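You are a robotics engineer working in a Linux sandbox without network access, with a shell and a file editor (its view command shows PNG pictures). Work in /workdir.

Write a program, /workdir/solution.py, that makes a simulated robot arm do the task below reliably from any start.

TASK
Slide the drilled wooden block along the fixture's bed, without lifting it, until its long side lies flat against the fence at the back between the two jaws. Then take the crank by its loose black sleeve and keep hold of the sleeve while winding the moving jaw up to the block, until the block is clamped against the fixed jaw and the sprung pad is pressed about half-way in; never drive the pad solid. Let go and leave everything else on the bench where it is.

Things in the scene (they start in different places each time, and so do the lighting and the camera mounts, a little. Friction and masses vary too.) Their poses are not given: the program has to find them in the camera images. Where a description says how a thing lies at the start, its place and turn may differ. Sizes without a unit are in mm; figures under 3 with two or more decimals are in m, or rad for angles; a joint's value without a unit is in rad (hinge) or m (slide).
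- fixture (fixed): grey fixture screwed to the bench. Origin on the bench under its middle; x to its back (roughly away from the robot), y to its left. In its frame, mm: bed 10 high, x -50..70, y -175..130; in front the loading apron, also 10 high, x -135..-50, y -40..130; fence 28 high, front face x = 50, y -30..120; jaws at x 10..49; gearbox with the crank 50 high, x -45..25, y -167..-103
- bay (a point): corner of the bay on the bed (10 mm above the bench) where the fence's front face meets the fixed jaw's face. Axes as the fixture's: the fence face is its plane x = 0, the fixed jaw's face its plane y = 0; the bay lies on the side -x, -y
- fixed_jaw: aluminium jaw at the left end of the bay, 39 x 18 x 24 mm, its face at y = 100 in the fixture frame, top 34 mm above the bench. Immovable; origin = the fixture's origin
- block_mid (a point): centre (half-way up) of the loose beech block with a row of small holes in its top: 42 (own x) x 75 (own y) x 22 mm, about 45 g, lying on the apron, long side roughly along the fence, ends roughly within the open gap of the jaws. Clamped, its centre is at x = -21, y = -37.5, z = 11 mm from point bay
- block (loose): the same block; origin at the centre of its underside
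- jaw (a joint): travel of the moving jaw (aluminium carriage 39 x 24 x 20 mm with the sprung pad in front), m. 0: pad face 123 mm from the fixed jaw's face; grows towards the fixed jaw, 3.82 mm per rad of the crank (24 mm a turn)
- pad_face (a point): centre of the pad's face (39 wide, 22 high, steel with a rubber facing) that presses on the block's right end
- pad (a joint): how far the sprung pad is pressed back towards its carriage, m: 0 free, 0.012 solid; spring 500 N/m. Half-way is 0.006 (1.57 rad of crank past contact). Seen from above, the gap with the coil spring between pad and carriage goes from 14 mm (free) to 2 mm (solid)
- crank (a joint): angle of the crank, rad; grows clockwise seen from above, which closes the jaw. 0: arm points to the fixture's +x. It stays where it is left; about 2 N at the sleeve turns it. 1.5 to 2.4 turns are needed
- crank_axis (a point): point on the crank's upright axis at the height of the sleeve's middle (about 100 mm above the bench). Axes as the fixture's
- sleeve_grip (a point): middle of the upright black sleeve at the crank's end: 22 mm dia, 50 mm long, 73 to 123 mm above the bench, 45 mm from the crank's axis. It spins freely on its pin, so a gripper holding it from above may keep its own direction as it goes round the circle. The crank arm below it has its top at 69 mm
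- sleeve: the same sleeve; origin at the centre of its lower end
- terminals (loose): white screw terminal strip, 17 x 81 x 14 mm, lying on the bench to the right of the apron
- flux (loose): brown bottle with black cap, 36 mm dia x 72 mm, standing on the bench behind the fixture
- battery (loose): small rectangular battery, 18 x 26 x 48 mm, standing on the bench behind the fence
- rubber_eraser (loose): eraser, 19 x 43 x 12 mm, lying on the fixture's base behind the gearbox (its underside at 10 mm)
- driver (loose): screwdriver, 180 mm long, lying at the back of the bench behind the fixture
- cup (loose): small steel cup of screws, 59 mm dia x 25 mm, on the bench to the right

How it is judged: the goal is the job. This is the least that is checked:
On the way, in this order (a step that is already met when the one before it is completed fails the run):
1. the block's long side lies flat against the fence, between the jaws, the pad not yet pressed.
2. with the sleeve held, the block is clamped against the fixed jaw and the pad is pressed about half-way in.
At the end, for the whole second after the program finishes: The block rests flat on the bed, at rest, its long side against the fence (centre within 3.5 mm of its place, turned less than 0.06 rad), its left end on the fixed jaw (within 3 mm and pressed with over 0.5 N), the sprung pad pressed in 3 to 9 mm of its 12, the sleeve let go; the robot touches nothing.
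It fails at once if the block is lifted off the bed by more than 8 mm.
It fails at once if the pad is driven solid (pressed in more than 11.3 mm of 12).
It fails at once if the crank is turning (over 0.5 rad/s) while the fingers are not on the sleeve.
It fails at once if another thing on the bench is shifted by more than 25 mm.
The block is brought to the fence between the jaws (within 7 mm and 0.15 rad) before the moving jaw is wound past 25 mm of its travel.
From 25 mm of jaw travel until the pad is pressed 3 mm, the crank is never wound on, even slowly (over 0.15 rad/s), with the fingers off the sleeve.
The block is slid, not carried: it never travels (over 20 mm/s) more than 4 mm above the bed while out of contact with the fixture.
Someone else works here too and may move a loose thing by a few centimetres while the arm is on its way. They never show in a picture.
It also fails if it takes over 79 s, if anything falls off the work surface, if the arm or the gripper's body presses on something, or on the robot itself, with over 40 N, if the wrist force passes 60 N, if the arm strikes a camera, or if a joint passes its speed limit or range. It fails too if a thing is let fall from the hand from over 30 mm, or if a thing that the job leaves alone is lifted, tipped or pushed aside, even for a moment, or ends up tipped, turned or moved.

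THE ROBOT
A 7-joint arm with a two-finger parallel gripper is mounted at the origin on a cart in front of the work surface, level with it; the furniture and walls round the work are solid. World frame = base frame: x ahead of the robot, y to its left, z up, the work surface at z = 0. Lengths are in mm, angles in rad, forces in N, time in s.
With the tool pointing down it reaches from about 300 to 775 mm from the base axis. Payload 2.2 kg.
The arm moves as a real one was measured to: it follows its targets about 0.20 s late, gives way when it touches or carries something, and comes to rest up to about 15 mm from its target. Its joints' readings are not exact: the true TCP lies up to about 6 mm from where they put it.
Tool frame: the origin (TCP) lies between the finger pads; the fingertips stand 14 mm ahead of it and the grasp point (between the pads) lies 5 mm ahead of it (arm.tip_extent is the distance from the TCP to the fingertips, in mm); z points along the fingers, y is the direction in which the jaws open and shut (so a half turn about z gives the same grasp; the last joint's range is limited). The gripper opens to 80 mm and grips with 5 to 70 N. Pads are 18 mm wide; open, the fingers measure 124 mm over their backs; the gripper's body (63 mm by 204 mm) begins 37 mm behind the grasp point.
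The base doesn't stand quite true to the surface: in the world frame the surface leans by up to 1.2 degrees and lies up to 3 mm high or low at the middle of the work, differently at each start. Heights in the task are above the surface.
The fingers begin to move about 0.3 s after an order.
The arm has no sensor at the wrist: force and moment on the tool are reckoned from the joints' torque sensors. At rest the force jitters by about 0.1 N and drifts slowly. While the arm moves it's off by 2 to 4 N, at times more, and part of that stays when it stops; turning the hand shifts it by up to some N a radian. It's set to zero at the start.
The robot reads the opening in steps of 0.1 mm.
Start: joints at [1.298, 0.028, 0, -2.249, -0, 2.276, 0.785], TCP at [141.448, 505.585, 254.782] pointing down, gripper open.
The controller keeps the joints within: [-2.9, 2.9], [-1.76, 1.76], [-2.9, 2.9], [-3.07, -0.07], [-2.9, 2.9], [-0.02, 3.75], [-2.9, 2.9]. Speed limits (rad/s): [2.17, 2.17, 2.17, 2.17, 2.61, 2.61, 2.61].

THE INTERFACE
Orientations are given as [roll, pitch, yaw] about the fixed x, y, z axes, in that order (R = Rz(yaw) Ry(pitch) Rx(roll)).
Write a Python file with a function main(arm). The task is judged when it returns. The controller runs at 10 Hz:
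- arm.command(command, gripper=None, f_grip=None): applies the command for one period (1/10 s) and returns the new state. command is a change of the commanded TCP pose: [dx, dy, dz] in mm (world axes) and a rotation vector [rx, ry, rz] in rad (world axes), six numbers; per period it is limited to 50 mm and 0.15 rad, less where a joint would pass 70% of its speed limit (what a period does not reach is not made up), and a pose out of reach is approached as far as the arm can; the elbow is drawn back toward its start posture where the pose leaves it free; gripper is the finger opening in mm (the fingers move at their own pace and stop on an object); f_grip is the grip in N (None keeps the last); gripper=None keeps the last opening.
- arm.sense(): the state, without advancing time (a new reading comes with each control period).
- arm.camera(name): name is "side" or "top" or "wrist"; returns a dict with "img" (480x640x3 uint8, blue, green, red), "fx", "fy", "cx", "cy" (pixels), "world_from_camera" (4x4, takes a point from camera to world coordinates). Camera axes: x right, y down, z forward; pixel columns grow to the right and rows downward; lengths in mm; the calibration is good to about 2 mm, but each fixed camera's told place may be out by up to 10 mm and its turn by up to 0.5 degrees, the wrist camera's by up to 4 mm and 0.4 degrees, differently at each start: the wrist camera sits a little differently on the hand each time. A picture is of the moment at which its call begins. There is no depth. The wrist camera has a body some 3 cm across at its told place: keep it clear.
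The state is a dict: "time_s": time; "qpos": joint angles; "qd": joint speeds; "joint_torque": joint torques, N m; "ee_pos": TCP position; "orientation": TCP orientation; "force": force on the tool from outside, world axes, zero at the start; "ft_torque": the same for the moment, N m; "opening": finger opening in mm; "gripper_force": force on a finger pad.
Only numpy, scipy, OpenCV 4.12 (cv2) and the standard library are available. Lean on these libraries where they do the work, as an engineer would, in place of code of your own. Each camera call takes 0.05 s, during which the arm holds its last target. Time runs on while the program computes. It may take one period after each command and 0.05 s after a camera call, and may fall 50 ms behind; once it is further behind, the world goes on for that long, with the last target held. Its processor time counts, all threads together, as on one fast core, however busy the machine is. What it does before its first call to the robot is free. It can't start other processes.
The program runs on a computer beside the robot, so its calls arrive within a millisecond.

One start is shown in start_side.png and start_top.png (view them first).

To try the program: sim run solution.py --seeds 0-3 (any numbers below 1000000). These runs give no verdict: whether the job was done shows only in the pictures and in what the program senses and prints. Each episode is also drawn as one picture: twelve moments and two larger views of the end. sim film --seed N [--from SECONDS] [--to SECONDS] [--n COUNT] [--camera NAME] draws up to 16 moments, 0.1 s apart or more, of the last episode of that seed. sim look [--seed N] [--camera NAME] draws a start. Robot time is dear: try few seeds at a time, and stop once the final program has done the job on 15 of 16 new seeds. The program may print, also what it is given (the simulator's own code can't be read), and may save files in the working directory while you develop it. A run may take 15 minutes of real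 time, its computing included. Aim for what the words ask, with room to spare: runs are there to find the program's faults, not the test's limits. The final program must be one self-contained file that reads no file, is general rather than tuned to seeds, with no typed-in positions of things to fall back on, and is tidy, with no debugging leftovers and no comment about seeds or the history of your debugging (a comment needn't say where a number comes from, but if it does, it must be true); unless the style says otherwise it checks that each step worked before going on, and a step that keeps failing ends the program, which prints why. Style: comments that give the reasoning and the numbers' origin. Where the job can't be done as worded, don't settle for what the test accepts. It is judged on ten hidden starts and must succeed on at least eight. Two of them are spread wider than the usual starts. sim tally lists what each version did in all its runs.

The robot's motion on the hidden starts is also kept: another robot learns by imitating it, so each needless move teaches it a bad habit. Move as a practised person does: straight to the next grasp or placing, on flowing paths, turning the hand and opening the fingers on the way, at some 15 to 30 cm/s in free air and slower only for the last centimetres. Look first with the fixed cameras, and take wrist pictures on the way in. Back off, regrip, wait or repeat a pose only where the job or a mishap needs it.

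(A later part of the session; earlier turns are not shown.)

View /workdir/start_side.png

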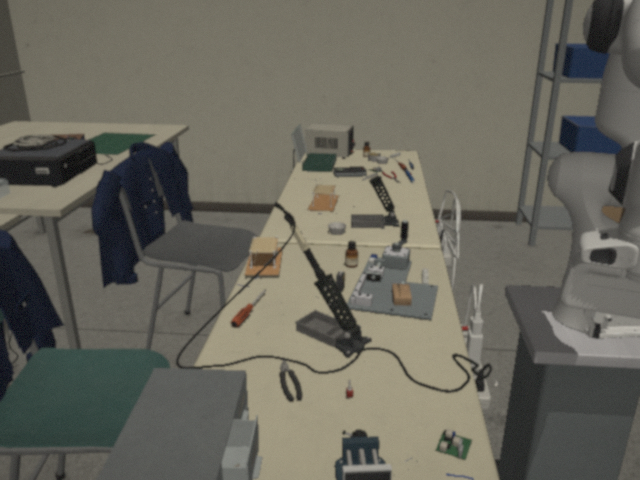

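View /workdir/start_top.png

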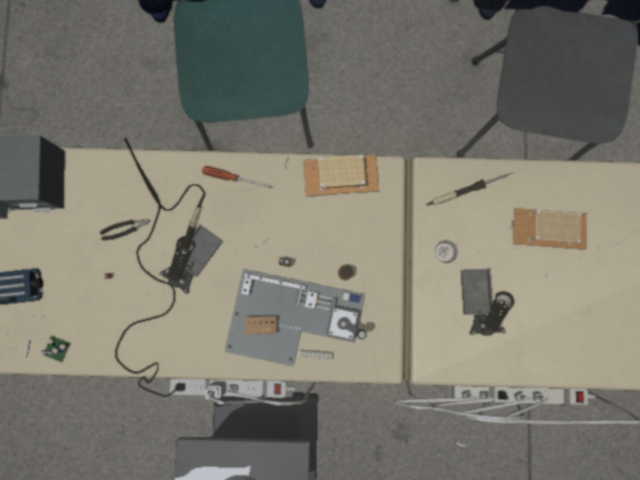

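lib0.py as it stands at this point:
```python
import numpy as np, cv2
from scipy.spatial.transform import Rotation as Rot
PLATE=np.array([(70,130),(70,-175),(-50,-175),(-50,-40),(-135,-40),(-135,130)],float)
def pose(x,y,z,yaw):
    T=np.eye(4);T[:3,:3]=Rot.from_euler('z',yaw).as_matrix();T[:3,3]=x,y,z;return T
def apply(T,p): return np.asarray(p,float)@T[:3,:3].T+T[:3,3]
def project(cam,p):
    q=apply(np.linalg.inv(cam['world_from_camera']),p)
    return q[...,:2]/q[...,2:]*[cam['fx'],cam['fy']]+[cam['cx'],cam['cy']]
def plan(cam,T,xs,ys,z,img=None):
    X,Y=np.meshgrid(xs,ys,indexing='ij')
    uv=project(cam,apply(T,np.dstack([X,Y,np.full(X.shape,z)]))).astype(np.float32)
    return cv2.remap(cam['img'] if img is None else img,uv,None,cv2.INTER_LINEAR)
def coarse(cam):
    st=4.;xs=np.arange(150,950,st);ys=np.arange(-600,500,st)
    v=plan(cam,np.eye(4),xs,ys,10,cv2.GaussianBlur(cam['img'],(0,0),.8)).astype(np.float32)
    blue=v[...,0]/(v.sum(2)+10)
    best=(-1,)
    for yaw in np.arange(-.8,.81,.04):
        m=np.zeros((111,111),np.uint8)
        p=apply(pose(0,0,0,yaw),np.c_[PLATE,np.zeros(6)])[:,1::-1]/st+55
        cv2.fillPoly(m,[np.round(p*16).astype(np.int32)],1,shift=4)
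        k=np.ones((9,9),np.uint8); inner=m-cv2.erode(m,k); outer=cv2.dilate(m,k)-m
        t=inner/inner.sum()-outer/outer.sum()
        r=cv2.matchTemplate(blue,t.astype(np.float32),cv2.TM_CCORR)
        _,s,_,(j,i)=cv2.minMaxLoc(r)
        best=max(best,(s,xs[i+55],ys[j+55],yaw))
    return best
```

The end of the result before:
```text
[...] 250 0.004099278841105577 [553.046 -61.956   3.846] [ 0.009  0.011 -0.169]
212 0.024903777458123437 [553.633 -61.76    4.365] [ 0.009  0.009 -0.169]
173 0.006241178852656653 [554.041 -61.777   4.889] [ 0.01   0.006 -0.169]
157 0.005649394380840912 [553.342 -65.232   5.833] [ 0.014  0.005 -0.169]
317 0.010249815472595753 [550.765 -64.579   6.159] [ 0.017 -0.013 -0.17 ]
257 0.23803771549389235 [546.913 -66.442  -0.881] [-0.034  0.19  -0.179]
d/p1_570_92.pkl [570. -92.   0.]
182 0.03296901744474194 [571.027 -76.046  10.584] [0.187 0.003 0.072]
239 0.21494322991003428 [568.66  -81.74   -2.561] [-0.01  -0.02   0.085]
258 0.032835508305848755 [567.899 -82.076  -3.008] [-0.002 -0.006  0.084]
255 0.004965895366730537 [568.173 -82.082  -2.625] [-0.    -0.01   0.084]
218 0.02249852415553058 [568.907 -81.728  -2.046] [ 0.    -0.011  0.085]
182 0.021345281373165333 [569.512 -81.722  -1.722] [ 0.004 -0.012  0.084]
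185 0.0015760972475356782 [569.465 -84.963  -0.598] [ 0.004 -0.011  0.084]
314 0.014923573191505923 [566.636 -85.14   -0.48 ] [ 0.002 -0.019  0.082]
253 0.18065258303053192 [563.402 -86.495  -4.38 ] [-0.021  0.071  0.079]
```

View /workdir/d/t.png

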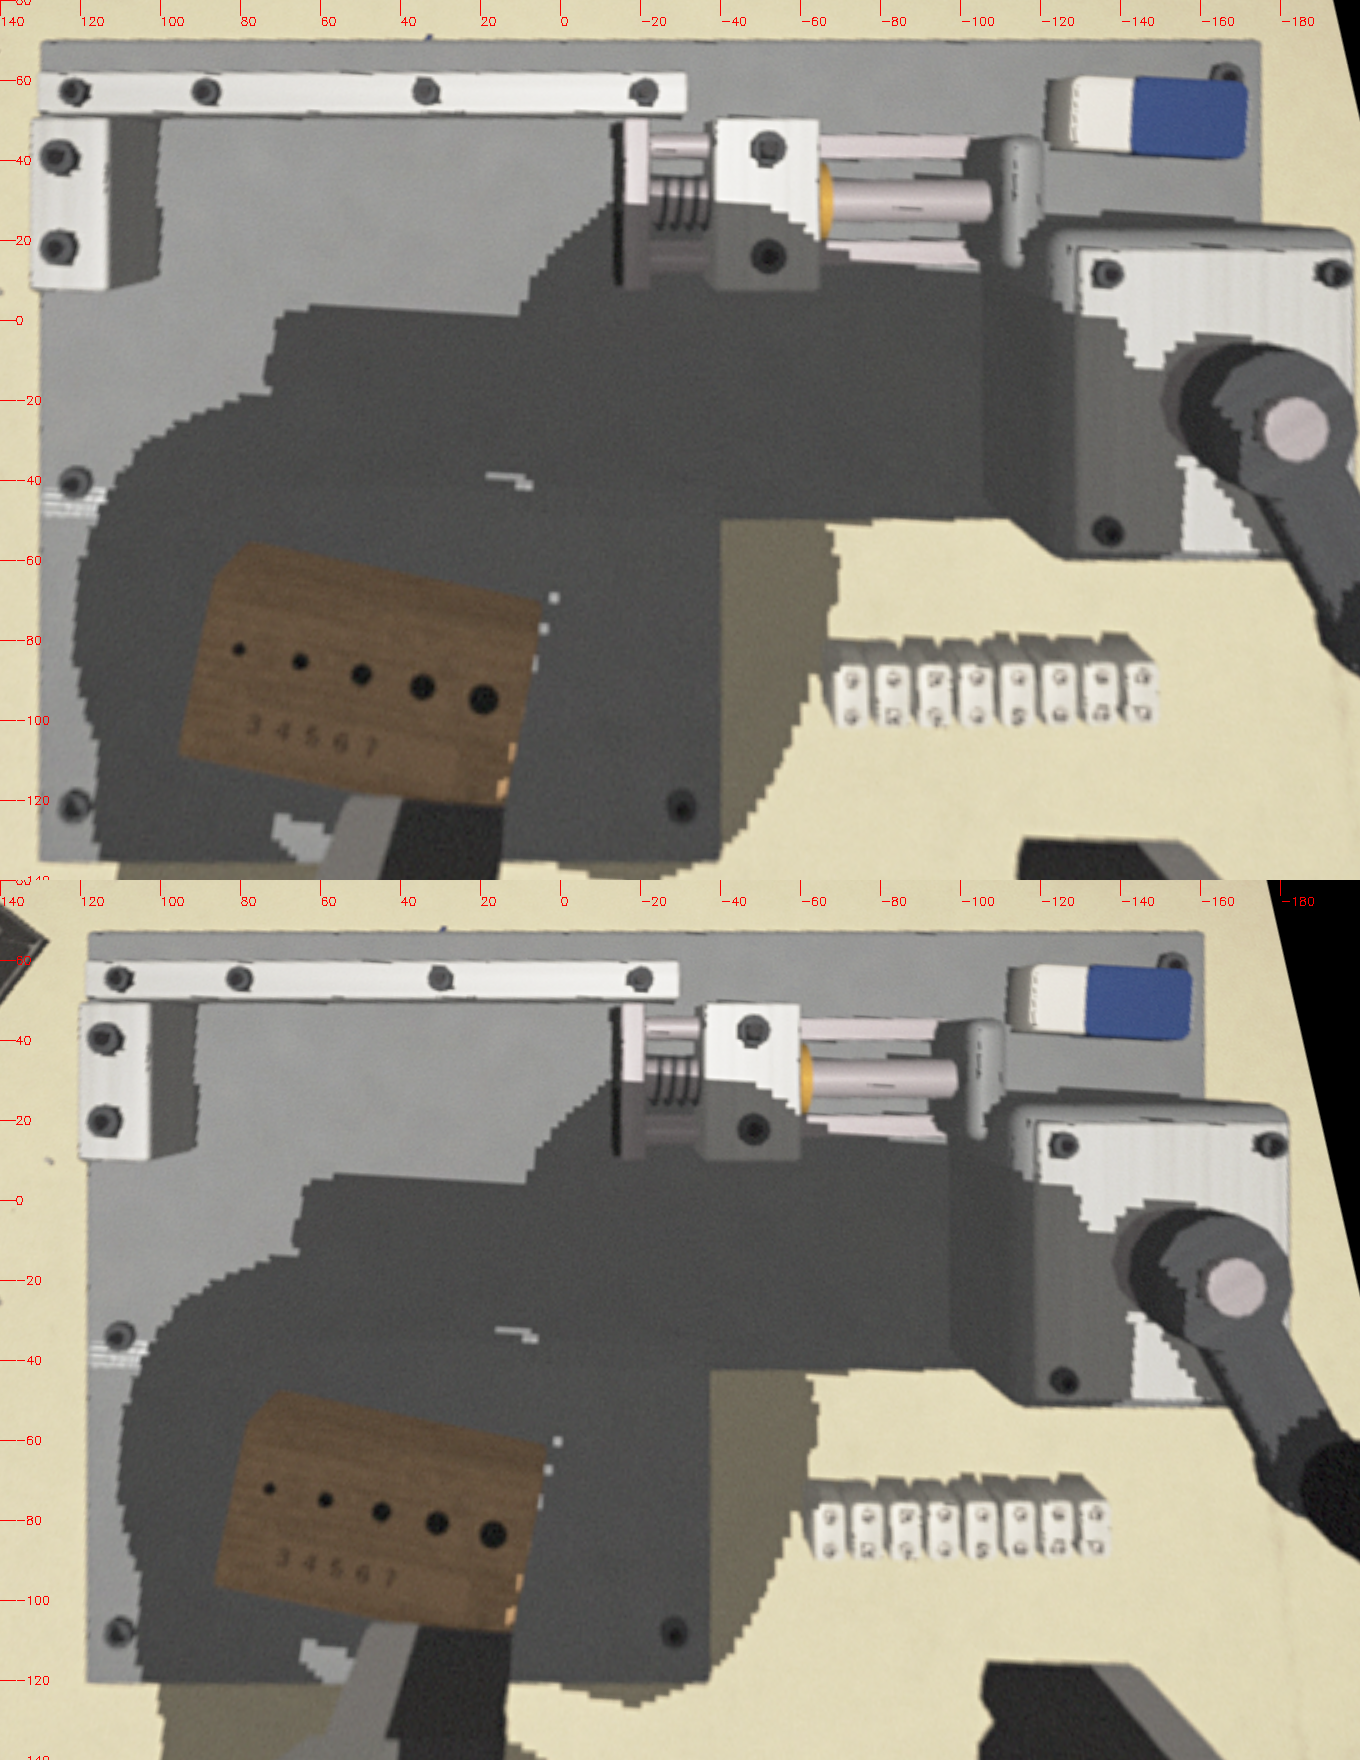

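```bash
cd /workdir; cat > v4.py <<'E'
from lib0 import *
import pickle,glob,time
O=[];S=[];FF=pickle.load(open('d/FF.pkl','rb'))
for f in sorted(glob.glob('d/p1_*')):
    d=pickle.load(open(f,'rb'));c,s=d['pics'][4]
    T=np.eye(4);T[:3,:3]=Rot.from_euler('xyz',s['orientation']).as_matrix();T[:3,3]=s['ee_pos']
    im=(255*(c['img'][300:480,200:600]/255)**.6).astype(np.uint8);im=cv2.resize(im,None,fx=2.4,fy=2.4,interpolation=cv2.INTER_CUBIC)
    for p in [(x,y,z) for x in (9,-9) for y in(-25,25) for z in (13.6,-4.4)]:
        u=(project(c,apply(T,p))-[200,300]+.5)*2.4-.5;cv2.circle(im,tuple(u.round().astype(int)),3,(0,0,255) if p[0]>0 else (255,0,0),-1)
    O.append(im)
    S.append(plan(d['pics'][8][0],FF[f,7],np.arange(60,-80,-.292),np.arange(-65,-205,-.292),124))
cv2.imwrite('d/t.png',np.vstack([np.hstack(O[:2]),np.hstack(O[2:]),np.hstack(S)]))
E
python3 v4.py
```

View /workdir/d/t.png

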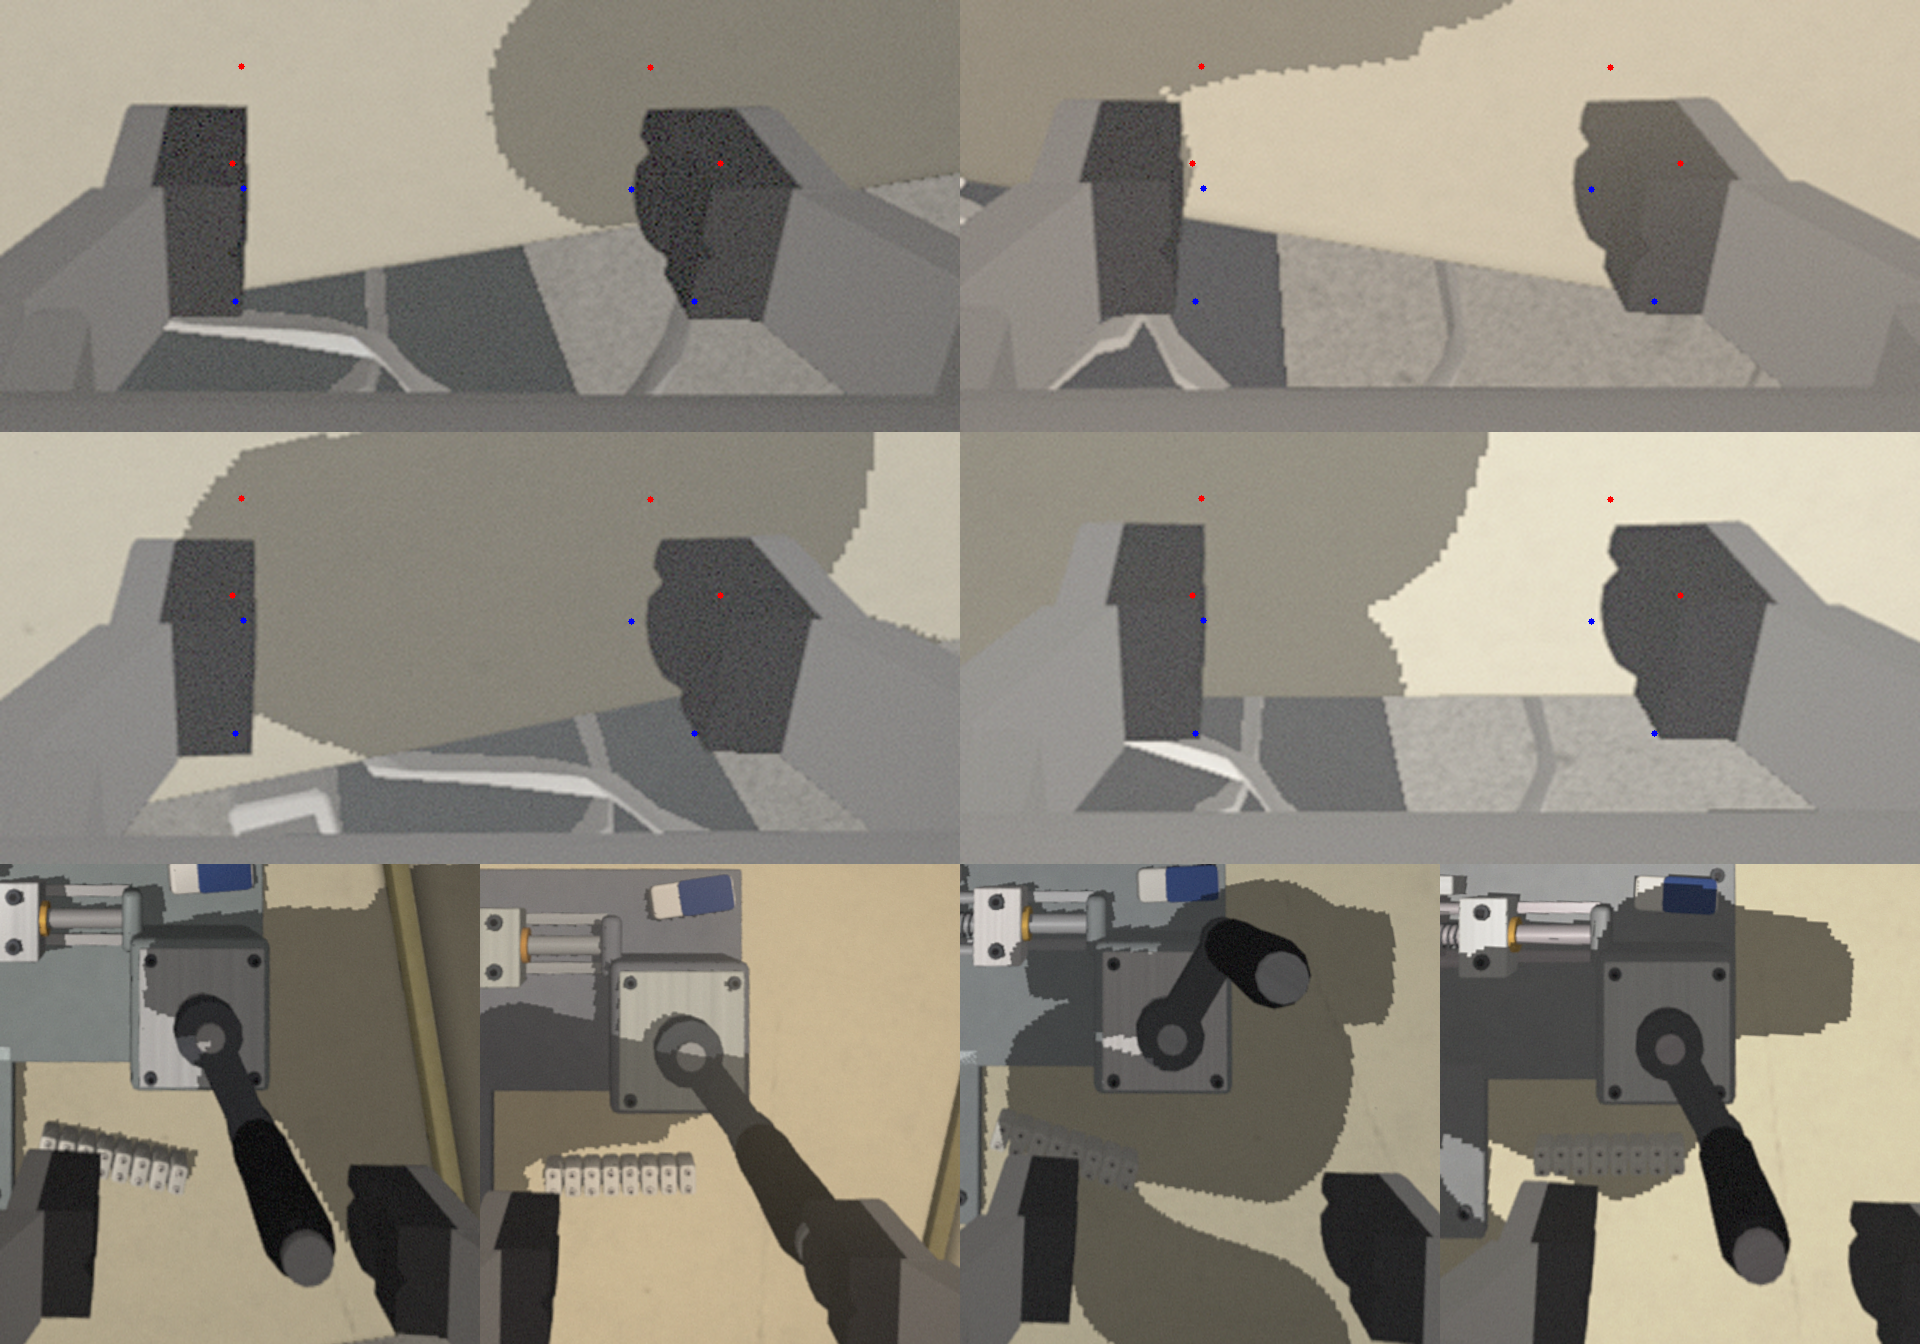

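```bash
cd /workdir; time sim look --seed 10 --camera wrist; for s in $(seq 11 49); do echo $s; done | xargs -P3 -I{} sim look --seed {} --camera wrist >/dev/null; ls pics | head -60; python3 -c "
import cv2,glob;print(cv2.imread(glob.glob('pics/*wrist*')[0]).shape)"
```

```text
picture: /workdir/pics/look_1.png
film_10_0.png
film_10_1.png
film_10_2.png
film_10_3.png
look_1.png
look_10.png
look_11.png
look_12.png
look_13.png
look_14.png
look_15.png
look_16.png
look_17.png
look_18.png
look_19.png
look_2.png
look_20.png
look_21.png
look_22.png
look_23.png
look_24.png
look_25.png
look_26.png
look_27.png
look_28.png
look_29.png
look_3.png
look_30.png
look_31.png
look_32.png
look_33.png
look_34.png
look_35.png
look_36.png
look_37.png
look_38.png
look_39.png
look_4.png
look_40.png
look_5.png
look_6.png
look_7.png
look_8.png
look_9.png

real	0m7.006s
user	0m0.064s
sys	0m0.027s
Traceback (most recent call last):
  File "<string>", line 2, in <module>
    import cv2,glob;print(cv2.imread(glob.glob('pics/*wrist*')[0]).shape)
                                     ~~~~~~~~~~~~~~~~~~~~~~~~~^^^
IndexError: list index out of range
```

```bash
cd /workdir; mkdir d/w; mv pics/look_* d/w/; python3 -c "
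import cv2,glob,numpy as np
I=[cv2.imread(f) for f in sorted(glob.glob('d/w/*'))];print(I[0].shape)
cv2.imwrite('d/t.png',np.vstack([np.hstack([i[300:,140:] for i in I[k:k+4]]) for k in range(0,24,4)]))"
```

View /workdir/d/t.png

```text
(480, 640, 3)
```

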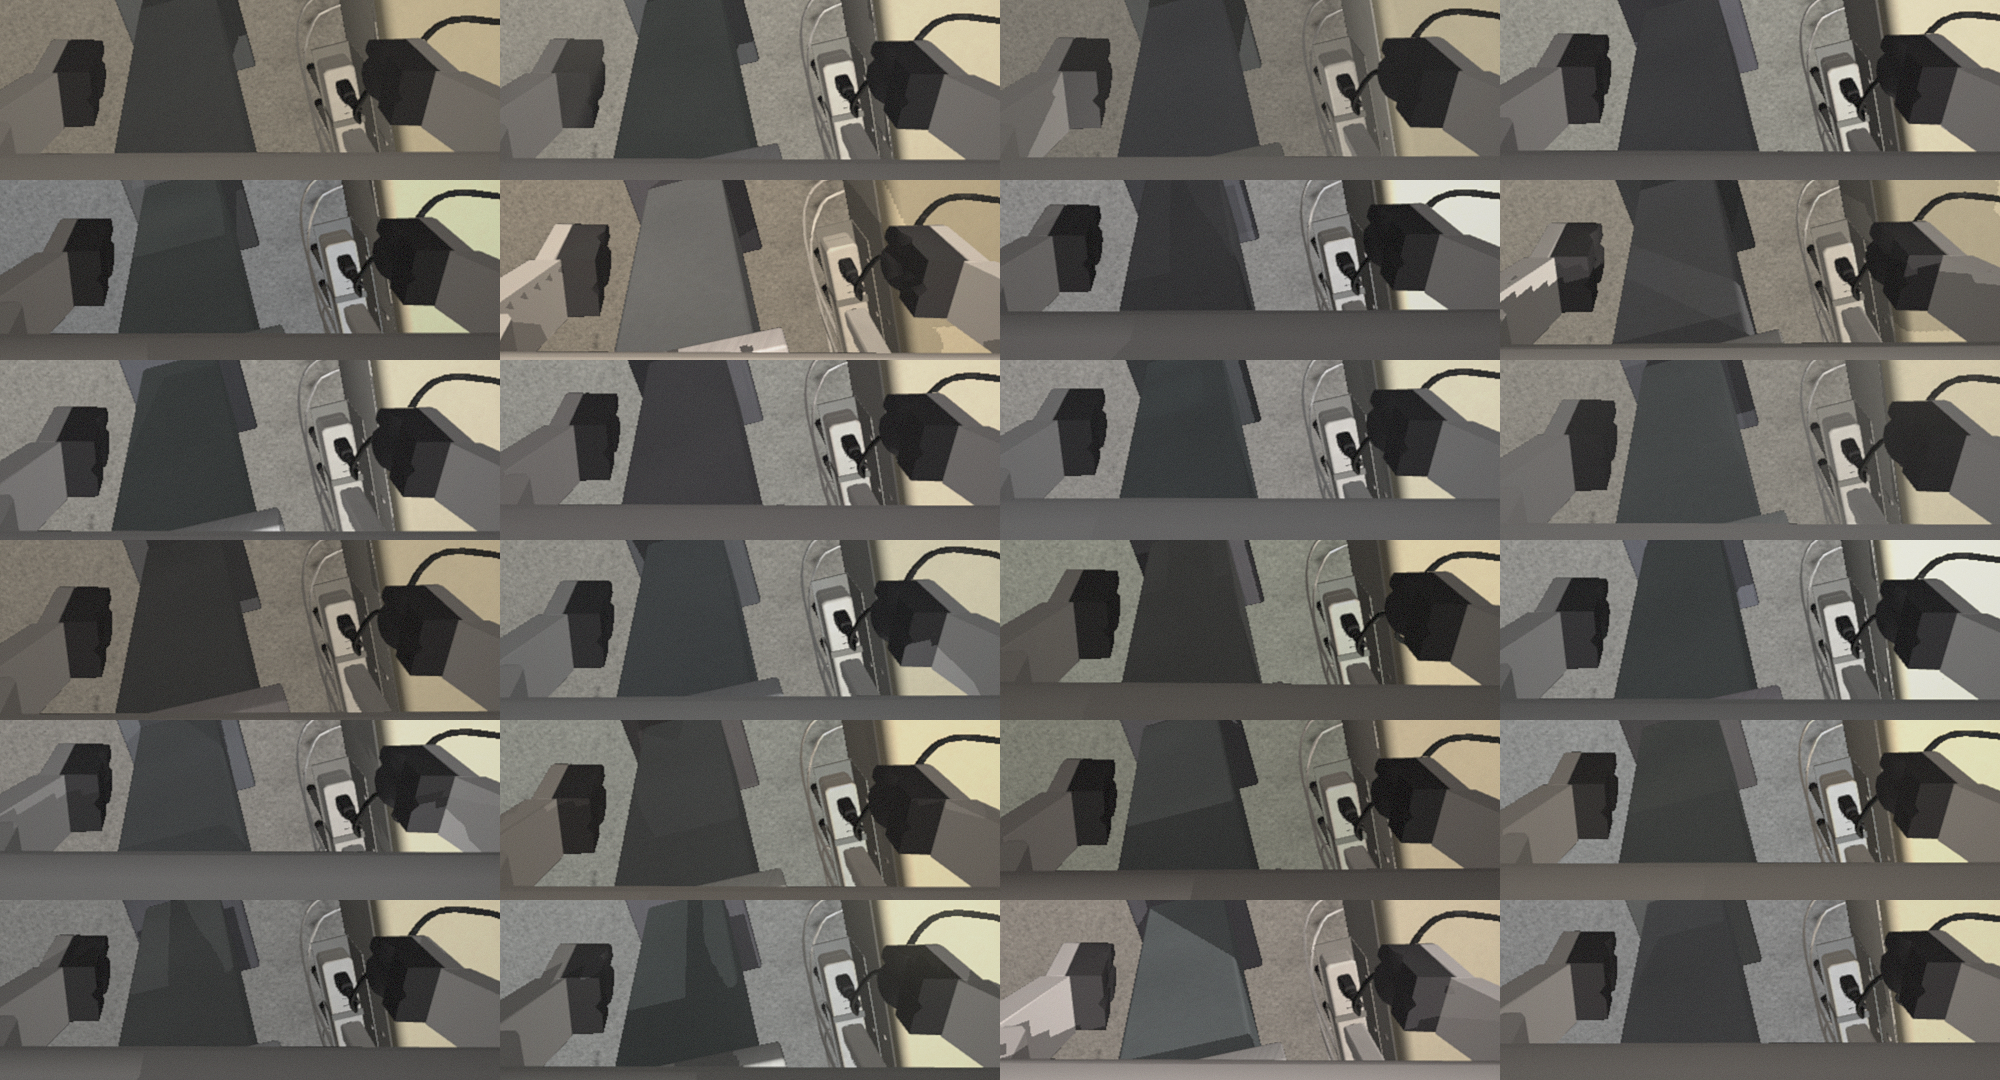

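```bash
cd /workdir; cat > v5.py <<'E'
from lib0 import *
import pickle,glob,time
from scipy.optimize import least_squares
from scipy.ndimage import map_coordinates, gaussian_filter1d
np.set_printoptions(precision=2, suppress=True,linewidth=150)
d=pickle.load(open(sorted(glob.glob('d/p0_*'))[0],'rb'));c0=dict(d['wrist']);s=d['s']
T=np.eye(4);T[:3,:3]=Rot.from_euler('xyz',s['orientation']).as_matrix();T[:3,3]=s['ee_pos']
c0['world_from_camera']=np.linalg.inv(T)@c0['world_from_camera']
data=[(cv2.imread(f),80.5,i) for i,f in enumerate(sorted(glob.glob('d/w/*')))]
for i,f in enumerate(sorted(glob.glob('d/p1_*'))):
    d=pickle.load(open(f,'rb'));data.append((d['pics'][4][0]['img'],50.05,40+i))
def model(m,o):
    a,d1,d2,d3,zu,xf,xr=m;P=[];Q=[]
    for s in (1,-1):
        for p,q in [((a,1,13.6),(a,d1,13.6)),((a,d1,13.6),(xf,d2,zu)),((xf,d3,zu),(xr,d3,zu)),((xr,d3,zu),(xr,1,zu))]:
            p=np.array(p,float);q=np.array(q,float)
            for v in (p,q): v[1]=s*(v[1]+o/2)
            if s<0:p,q=q,p
            for t in np.linspace(.15,.85,8):P.append(p+(q-p)*t);Q.append(q-p)
    return np.array(P),np.array(Q)/10
m=np.array([5.,8,9,8,-4.4,8.7,-8.7]);off=np.zeros((44,3))
L=[cv2.GaussianBlur(np.log(cv2.cvtColor(im,cv2.COLOR_BGR2GRAY)+8.),(0,0),1) for im,_,_ in data]
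g=np.arange(-6,6.1,.75);G=np.stack(np.meshgrid(g,g,g),-1).reshape(-1,3)
for it in range(5):
    M=[]
    for l,(im,o,i) in zip(L,data):
        P,Q=model(m,o);u=project(c0,P);t=project(c0,P+Q)-u;t/=np.linalg.norm(t,axis=1)[:,None];n=np.c_[t[:,1],-t[:,0]]
        if it<3:
            U=project(c0,P+G[:,None]);f=lambda q:map_coordinates(l,[q[...,1],q[...,0]],order=1,mode='nearest')
            w=4 if it==0 else 2
            off[i]=G[np.clip(f(U+w*n)-f(U-w*n),-.1,.4).sum(1).argmax()]
        u=project(c0,P+off[i]);R=6 if it<2 else 3;k=np.arange(-R,R+.1,.1);q=u[:,None]+k[None,:,None]*n[:,None]
        gr=gaussian_filter1d(map_coordinates(l,[q[...,1],q[...,0]],order=1),6,order=1,axis=1,mode='nearest');M.append((u+k[gr.argmax(1)][:,None]*n,n))
    def res(x):
        mm=np.r_[x[:5],8.7,x[5]];o=x[6:].reshape(-1,3)
        return np.r_[np.concatenate([((project(c0,model(mm,op)[0]+o[i])-M[i][0])*M[i][1]).sum(1) for _,op,i in data]),o.mean(0)*5,(x[5]+8.7)*3]
    r=least_squares(res,np.r_[m[:5],m[6],off.ravel()],loss='soft_l1',f_scale=.5,max_nfev=15);m=np.r_[r.x[:5],8.7,r.x[5]];off=r.x[6:].reshape(-1,3)
    print(m,np.median(abs(r.fun)),off.mean(0),off.std(0),off.min(0),off.max(0))
print(off,np.linalg.norm(off,axis=1))
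O=[]
for im,o,i in data[32:]:
    v=cv2.resize(im[310:460,180:620],None,fx=1.5,fy=1.5)
    for u in (project(c0,model(m,o)[0]+off[i])-[180,310]+.5)*1.5-.5: cv2.circle(v,tuple(u.round().astype(int)),1,(0,0,255),-1)
    O.append(v)
cv2.imwrite('d/t.png',np.vstack([np.hstack(O[k:k+3]) for k in range(0,12,3)]))
E
time python3 v5.py
```

View /workdir/d/t.png

```text
[ 5.65 10.46  8.02  7.82 -3.34  8.7  -9.9 ] 0.2711731488382035 [ 0.79 -0.3  -1.16] [1.93 1.52 1.71] [-2.11 -3.49 -4.32] [4.35 2.74 2.27]
[ 8.12  8.99  8.54  7.59 -1.09  8.7  -8.77] 0.2094989844719743 [ 0.06 -0.4  -3.77] [1.89 1.51 1.7 ] [-2.77 -3.57 -6.9 ] [ 3.52  2.58 -0.37]
[ 8.32  9.08  8.85  7.69 -1.14  8.7  -8.62] 0.21026282670449714 [-0.28 -0.36 -3.56] [1.91 1.51 1.69] [-3.12 -3.54 -6.46] [ 3.22  2.65 -0.19]
[ 8.35  9.07  8.86  7.68 -1.15  8.7  -8.57] 0.21563929704383072 [-0.29 -0.37 -3.57] [1.91 1.51 1.7 ] [-3.14 -3.54 -6.71] [ 3.2   2.62 -0.18]
[ 8.34  9.08  8.87  7.68 -1.15  8.7  -8.57] 0.20558194394342302 [-0.3  -0.36 -3.57] [1.91 1.51 1.71] [-3.15 -3.54 -6.71] [ 3.2   2.62 -0.17]
[[-2.43 -2.43 -1.31]
 [-1.36 -2.1  -3.37]
 [ 0.34  0.19 -4.72]
 [ 1.25 -0.07 -4.38]
 [-1.59  0.43 -2.1 ]
 [-0.66  0.24 -6.71]
 [ 2.84 -2.97 -1.71]
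 [-1.85 -2.34 -3.56]
 [-3.15 -0.72 -4.34]
 [-0.    2.15 -2.03]
 [ 1.34 -1.85 -1.8 ]
 [-0.23  1.83 -5.21]
 [-1.99  0.38 -5.19]
 [-2.61  0.23 -1.63]
 [ 1.89  2.62 -3.8 ]
 [ 0.19 -0.41 -4.9 ]
 [ 3.2   0.16 -2.48]
 [-2.42 -1.78 -4.03]
 [-2.58  0.87 -0.57]
 [-0.03  1.52 -1.37]
 [-1.49 -1.12 -0.92]
 [-1.93  0.69 -4.57]
 [-3.12  0.91 -2.33]
 [ 1.47  1.73 -3.17]
 [-0.75 -2.6  -0.17]
 [ 2.41 -0.23 -6.2 ]
 [-0.55 -1.71 -3.61]
 [ 2.57 -0.21 -4.  ]
 [-0.09 -2.68 -5.97]
 [-2.08 -0.37 -2.45]
 [ 2.29 -0.22 -3.3 ]
 [ 1.38 -0.86 -0.78]
 [ 2.98 -2.45 -1.86]
 [ 1.24 -0.19 -5.6 ]
 [ 1.82  1.4  -3.6 ]
 [-1.79  1.02 -3.97]
 [ 0.88 -3.54 -5.65]
 [-1.91 -0.79 -5.6 ]
 [ 2.25 -0.81 -5.85]
 [-2.32  0.55 -6.09]
 [-3.12  0.4  -2.95]
 [-1.47 -2.66 -3.96]
 [-2.09  1.5  -4.33]
 [ 0.26  0.25 -4.77]] [3.68 4.2  4.74 4.56 2.67 6.75 4.45 4.65 5.41 2.96 2.91 5.53 5.57 3.09 4.99 4.92 4.05 5.02 2.79 2.04 2.08 5.01 4.   3.9  2.71 6.66 4.04 4.76 6.55
 3.24 4.02 1.8  4.28 5.74 4.27 4.47 6.72 5.97 6.32 6.54 4.31 4.99 5.04 4.79]

real	3m20.421s
user	3m39.494s
sys	0m1.580s
```

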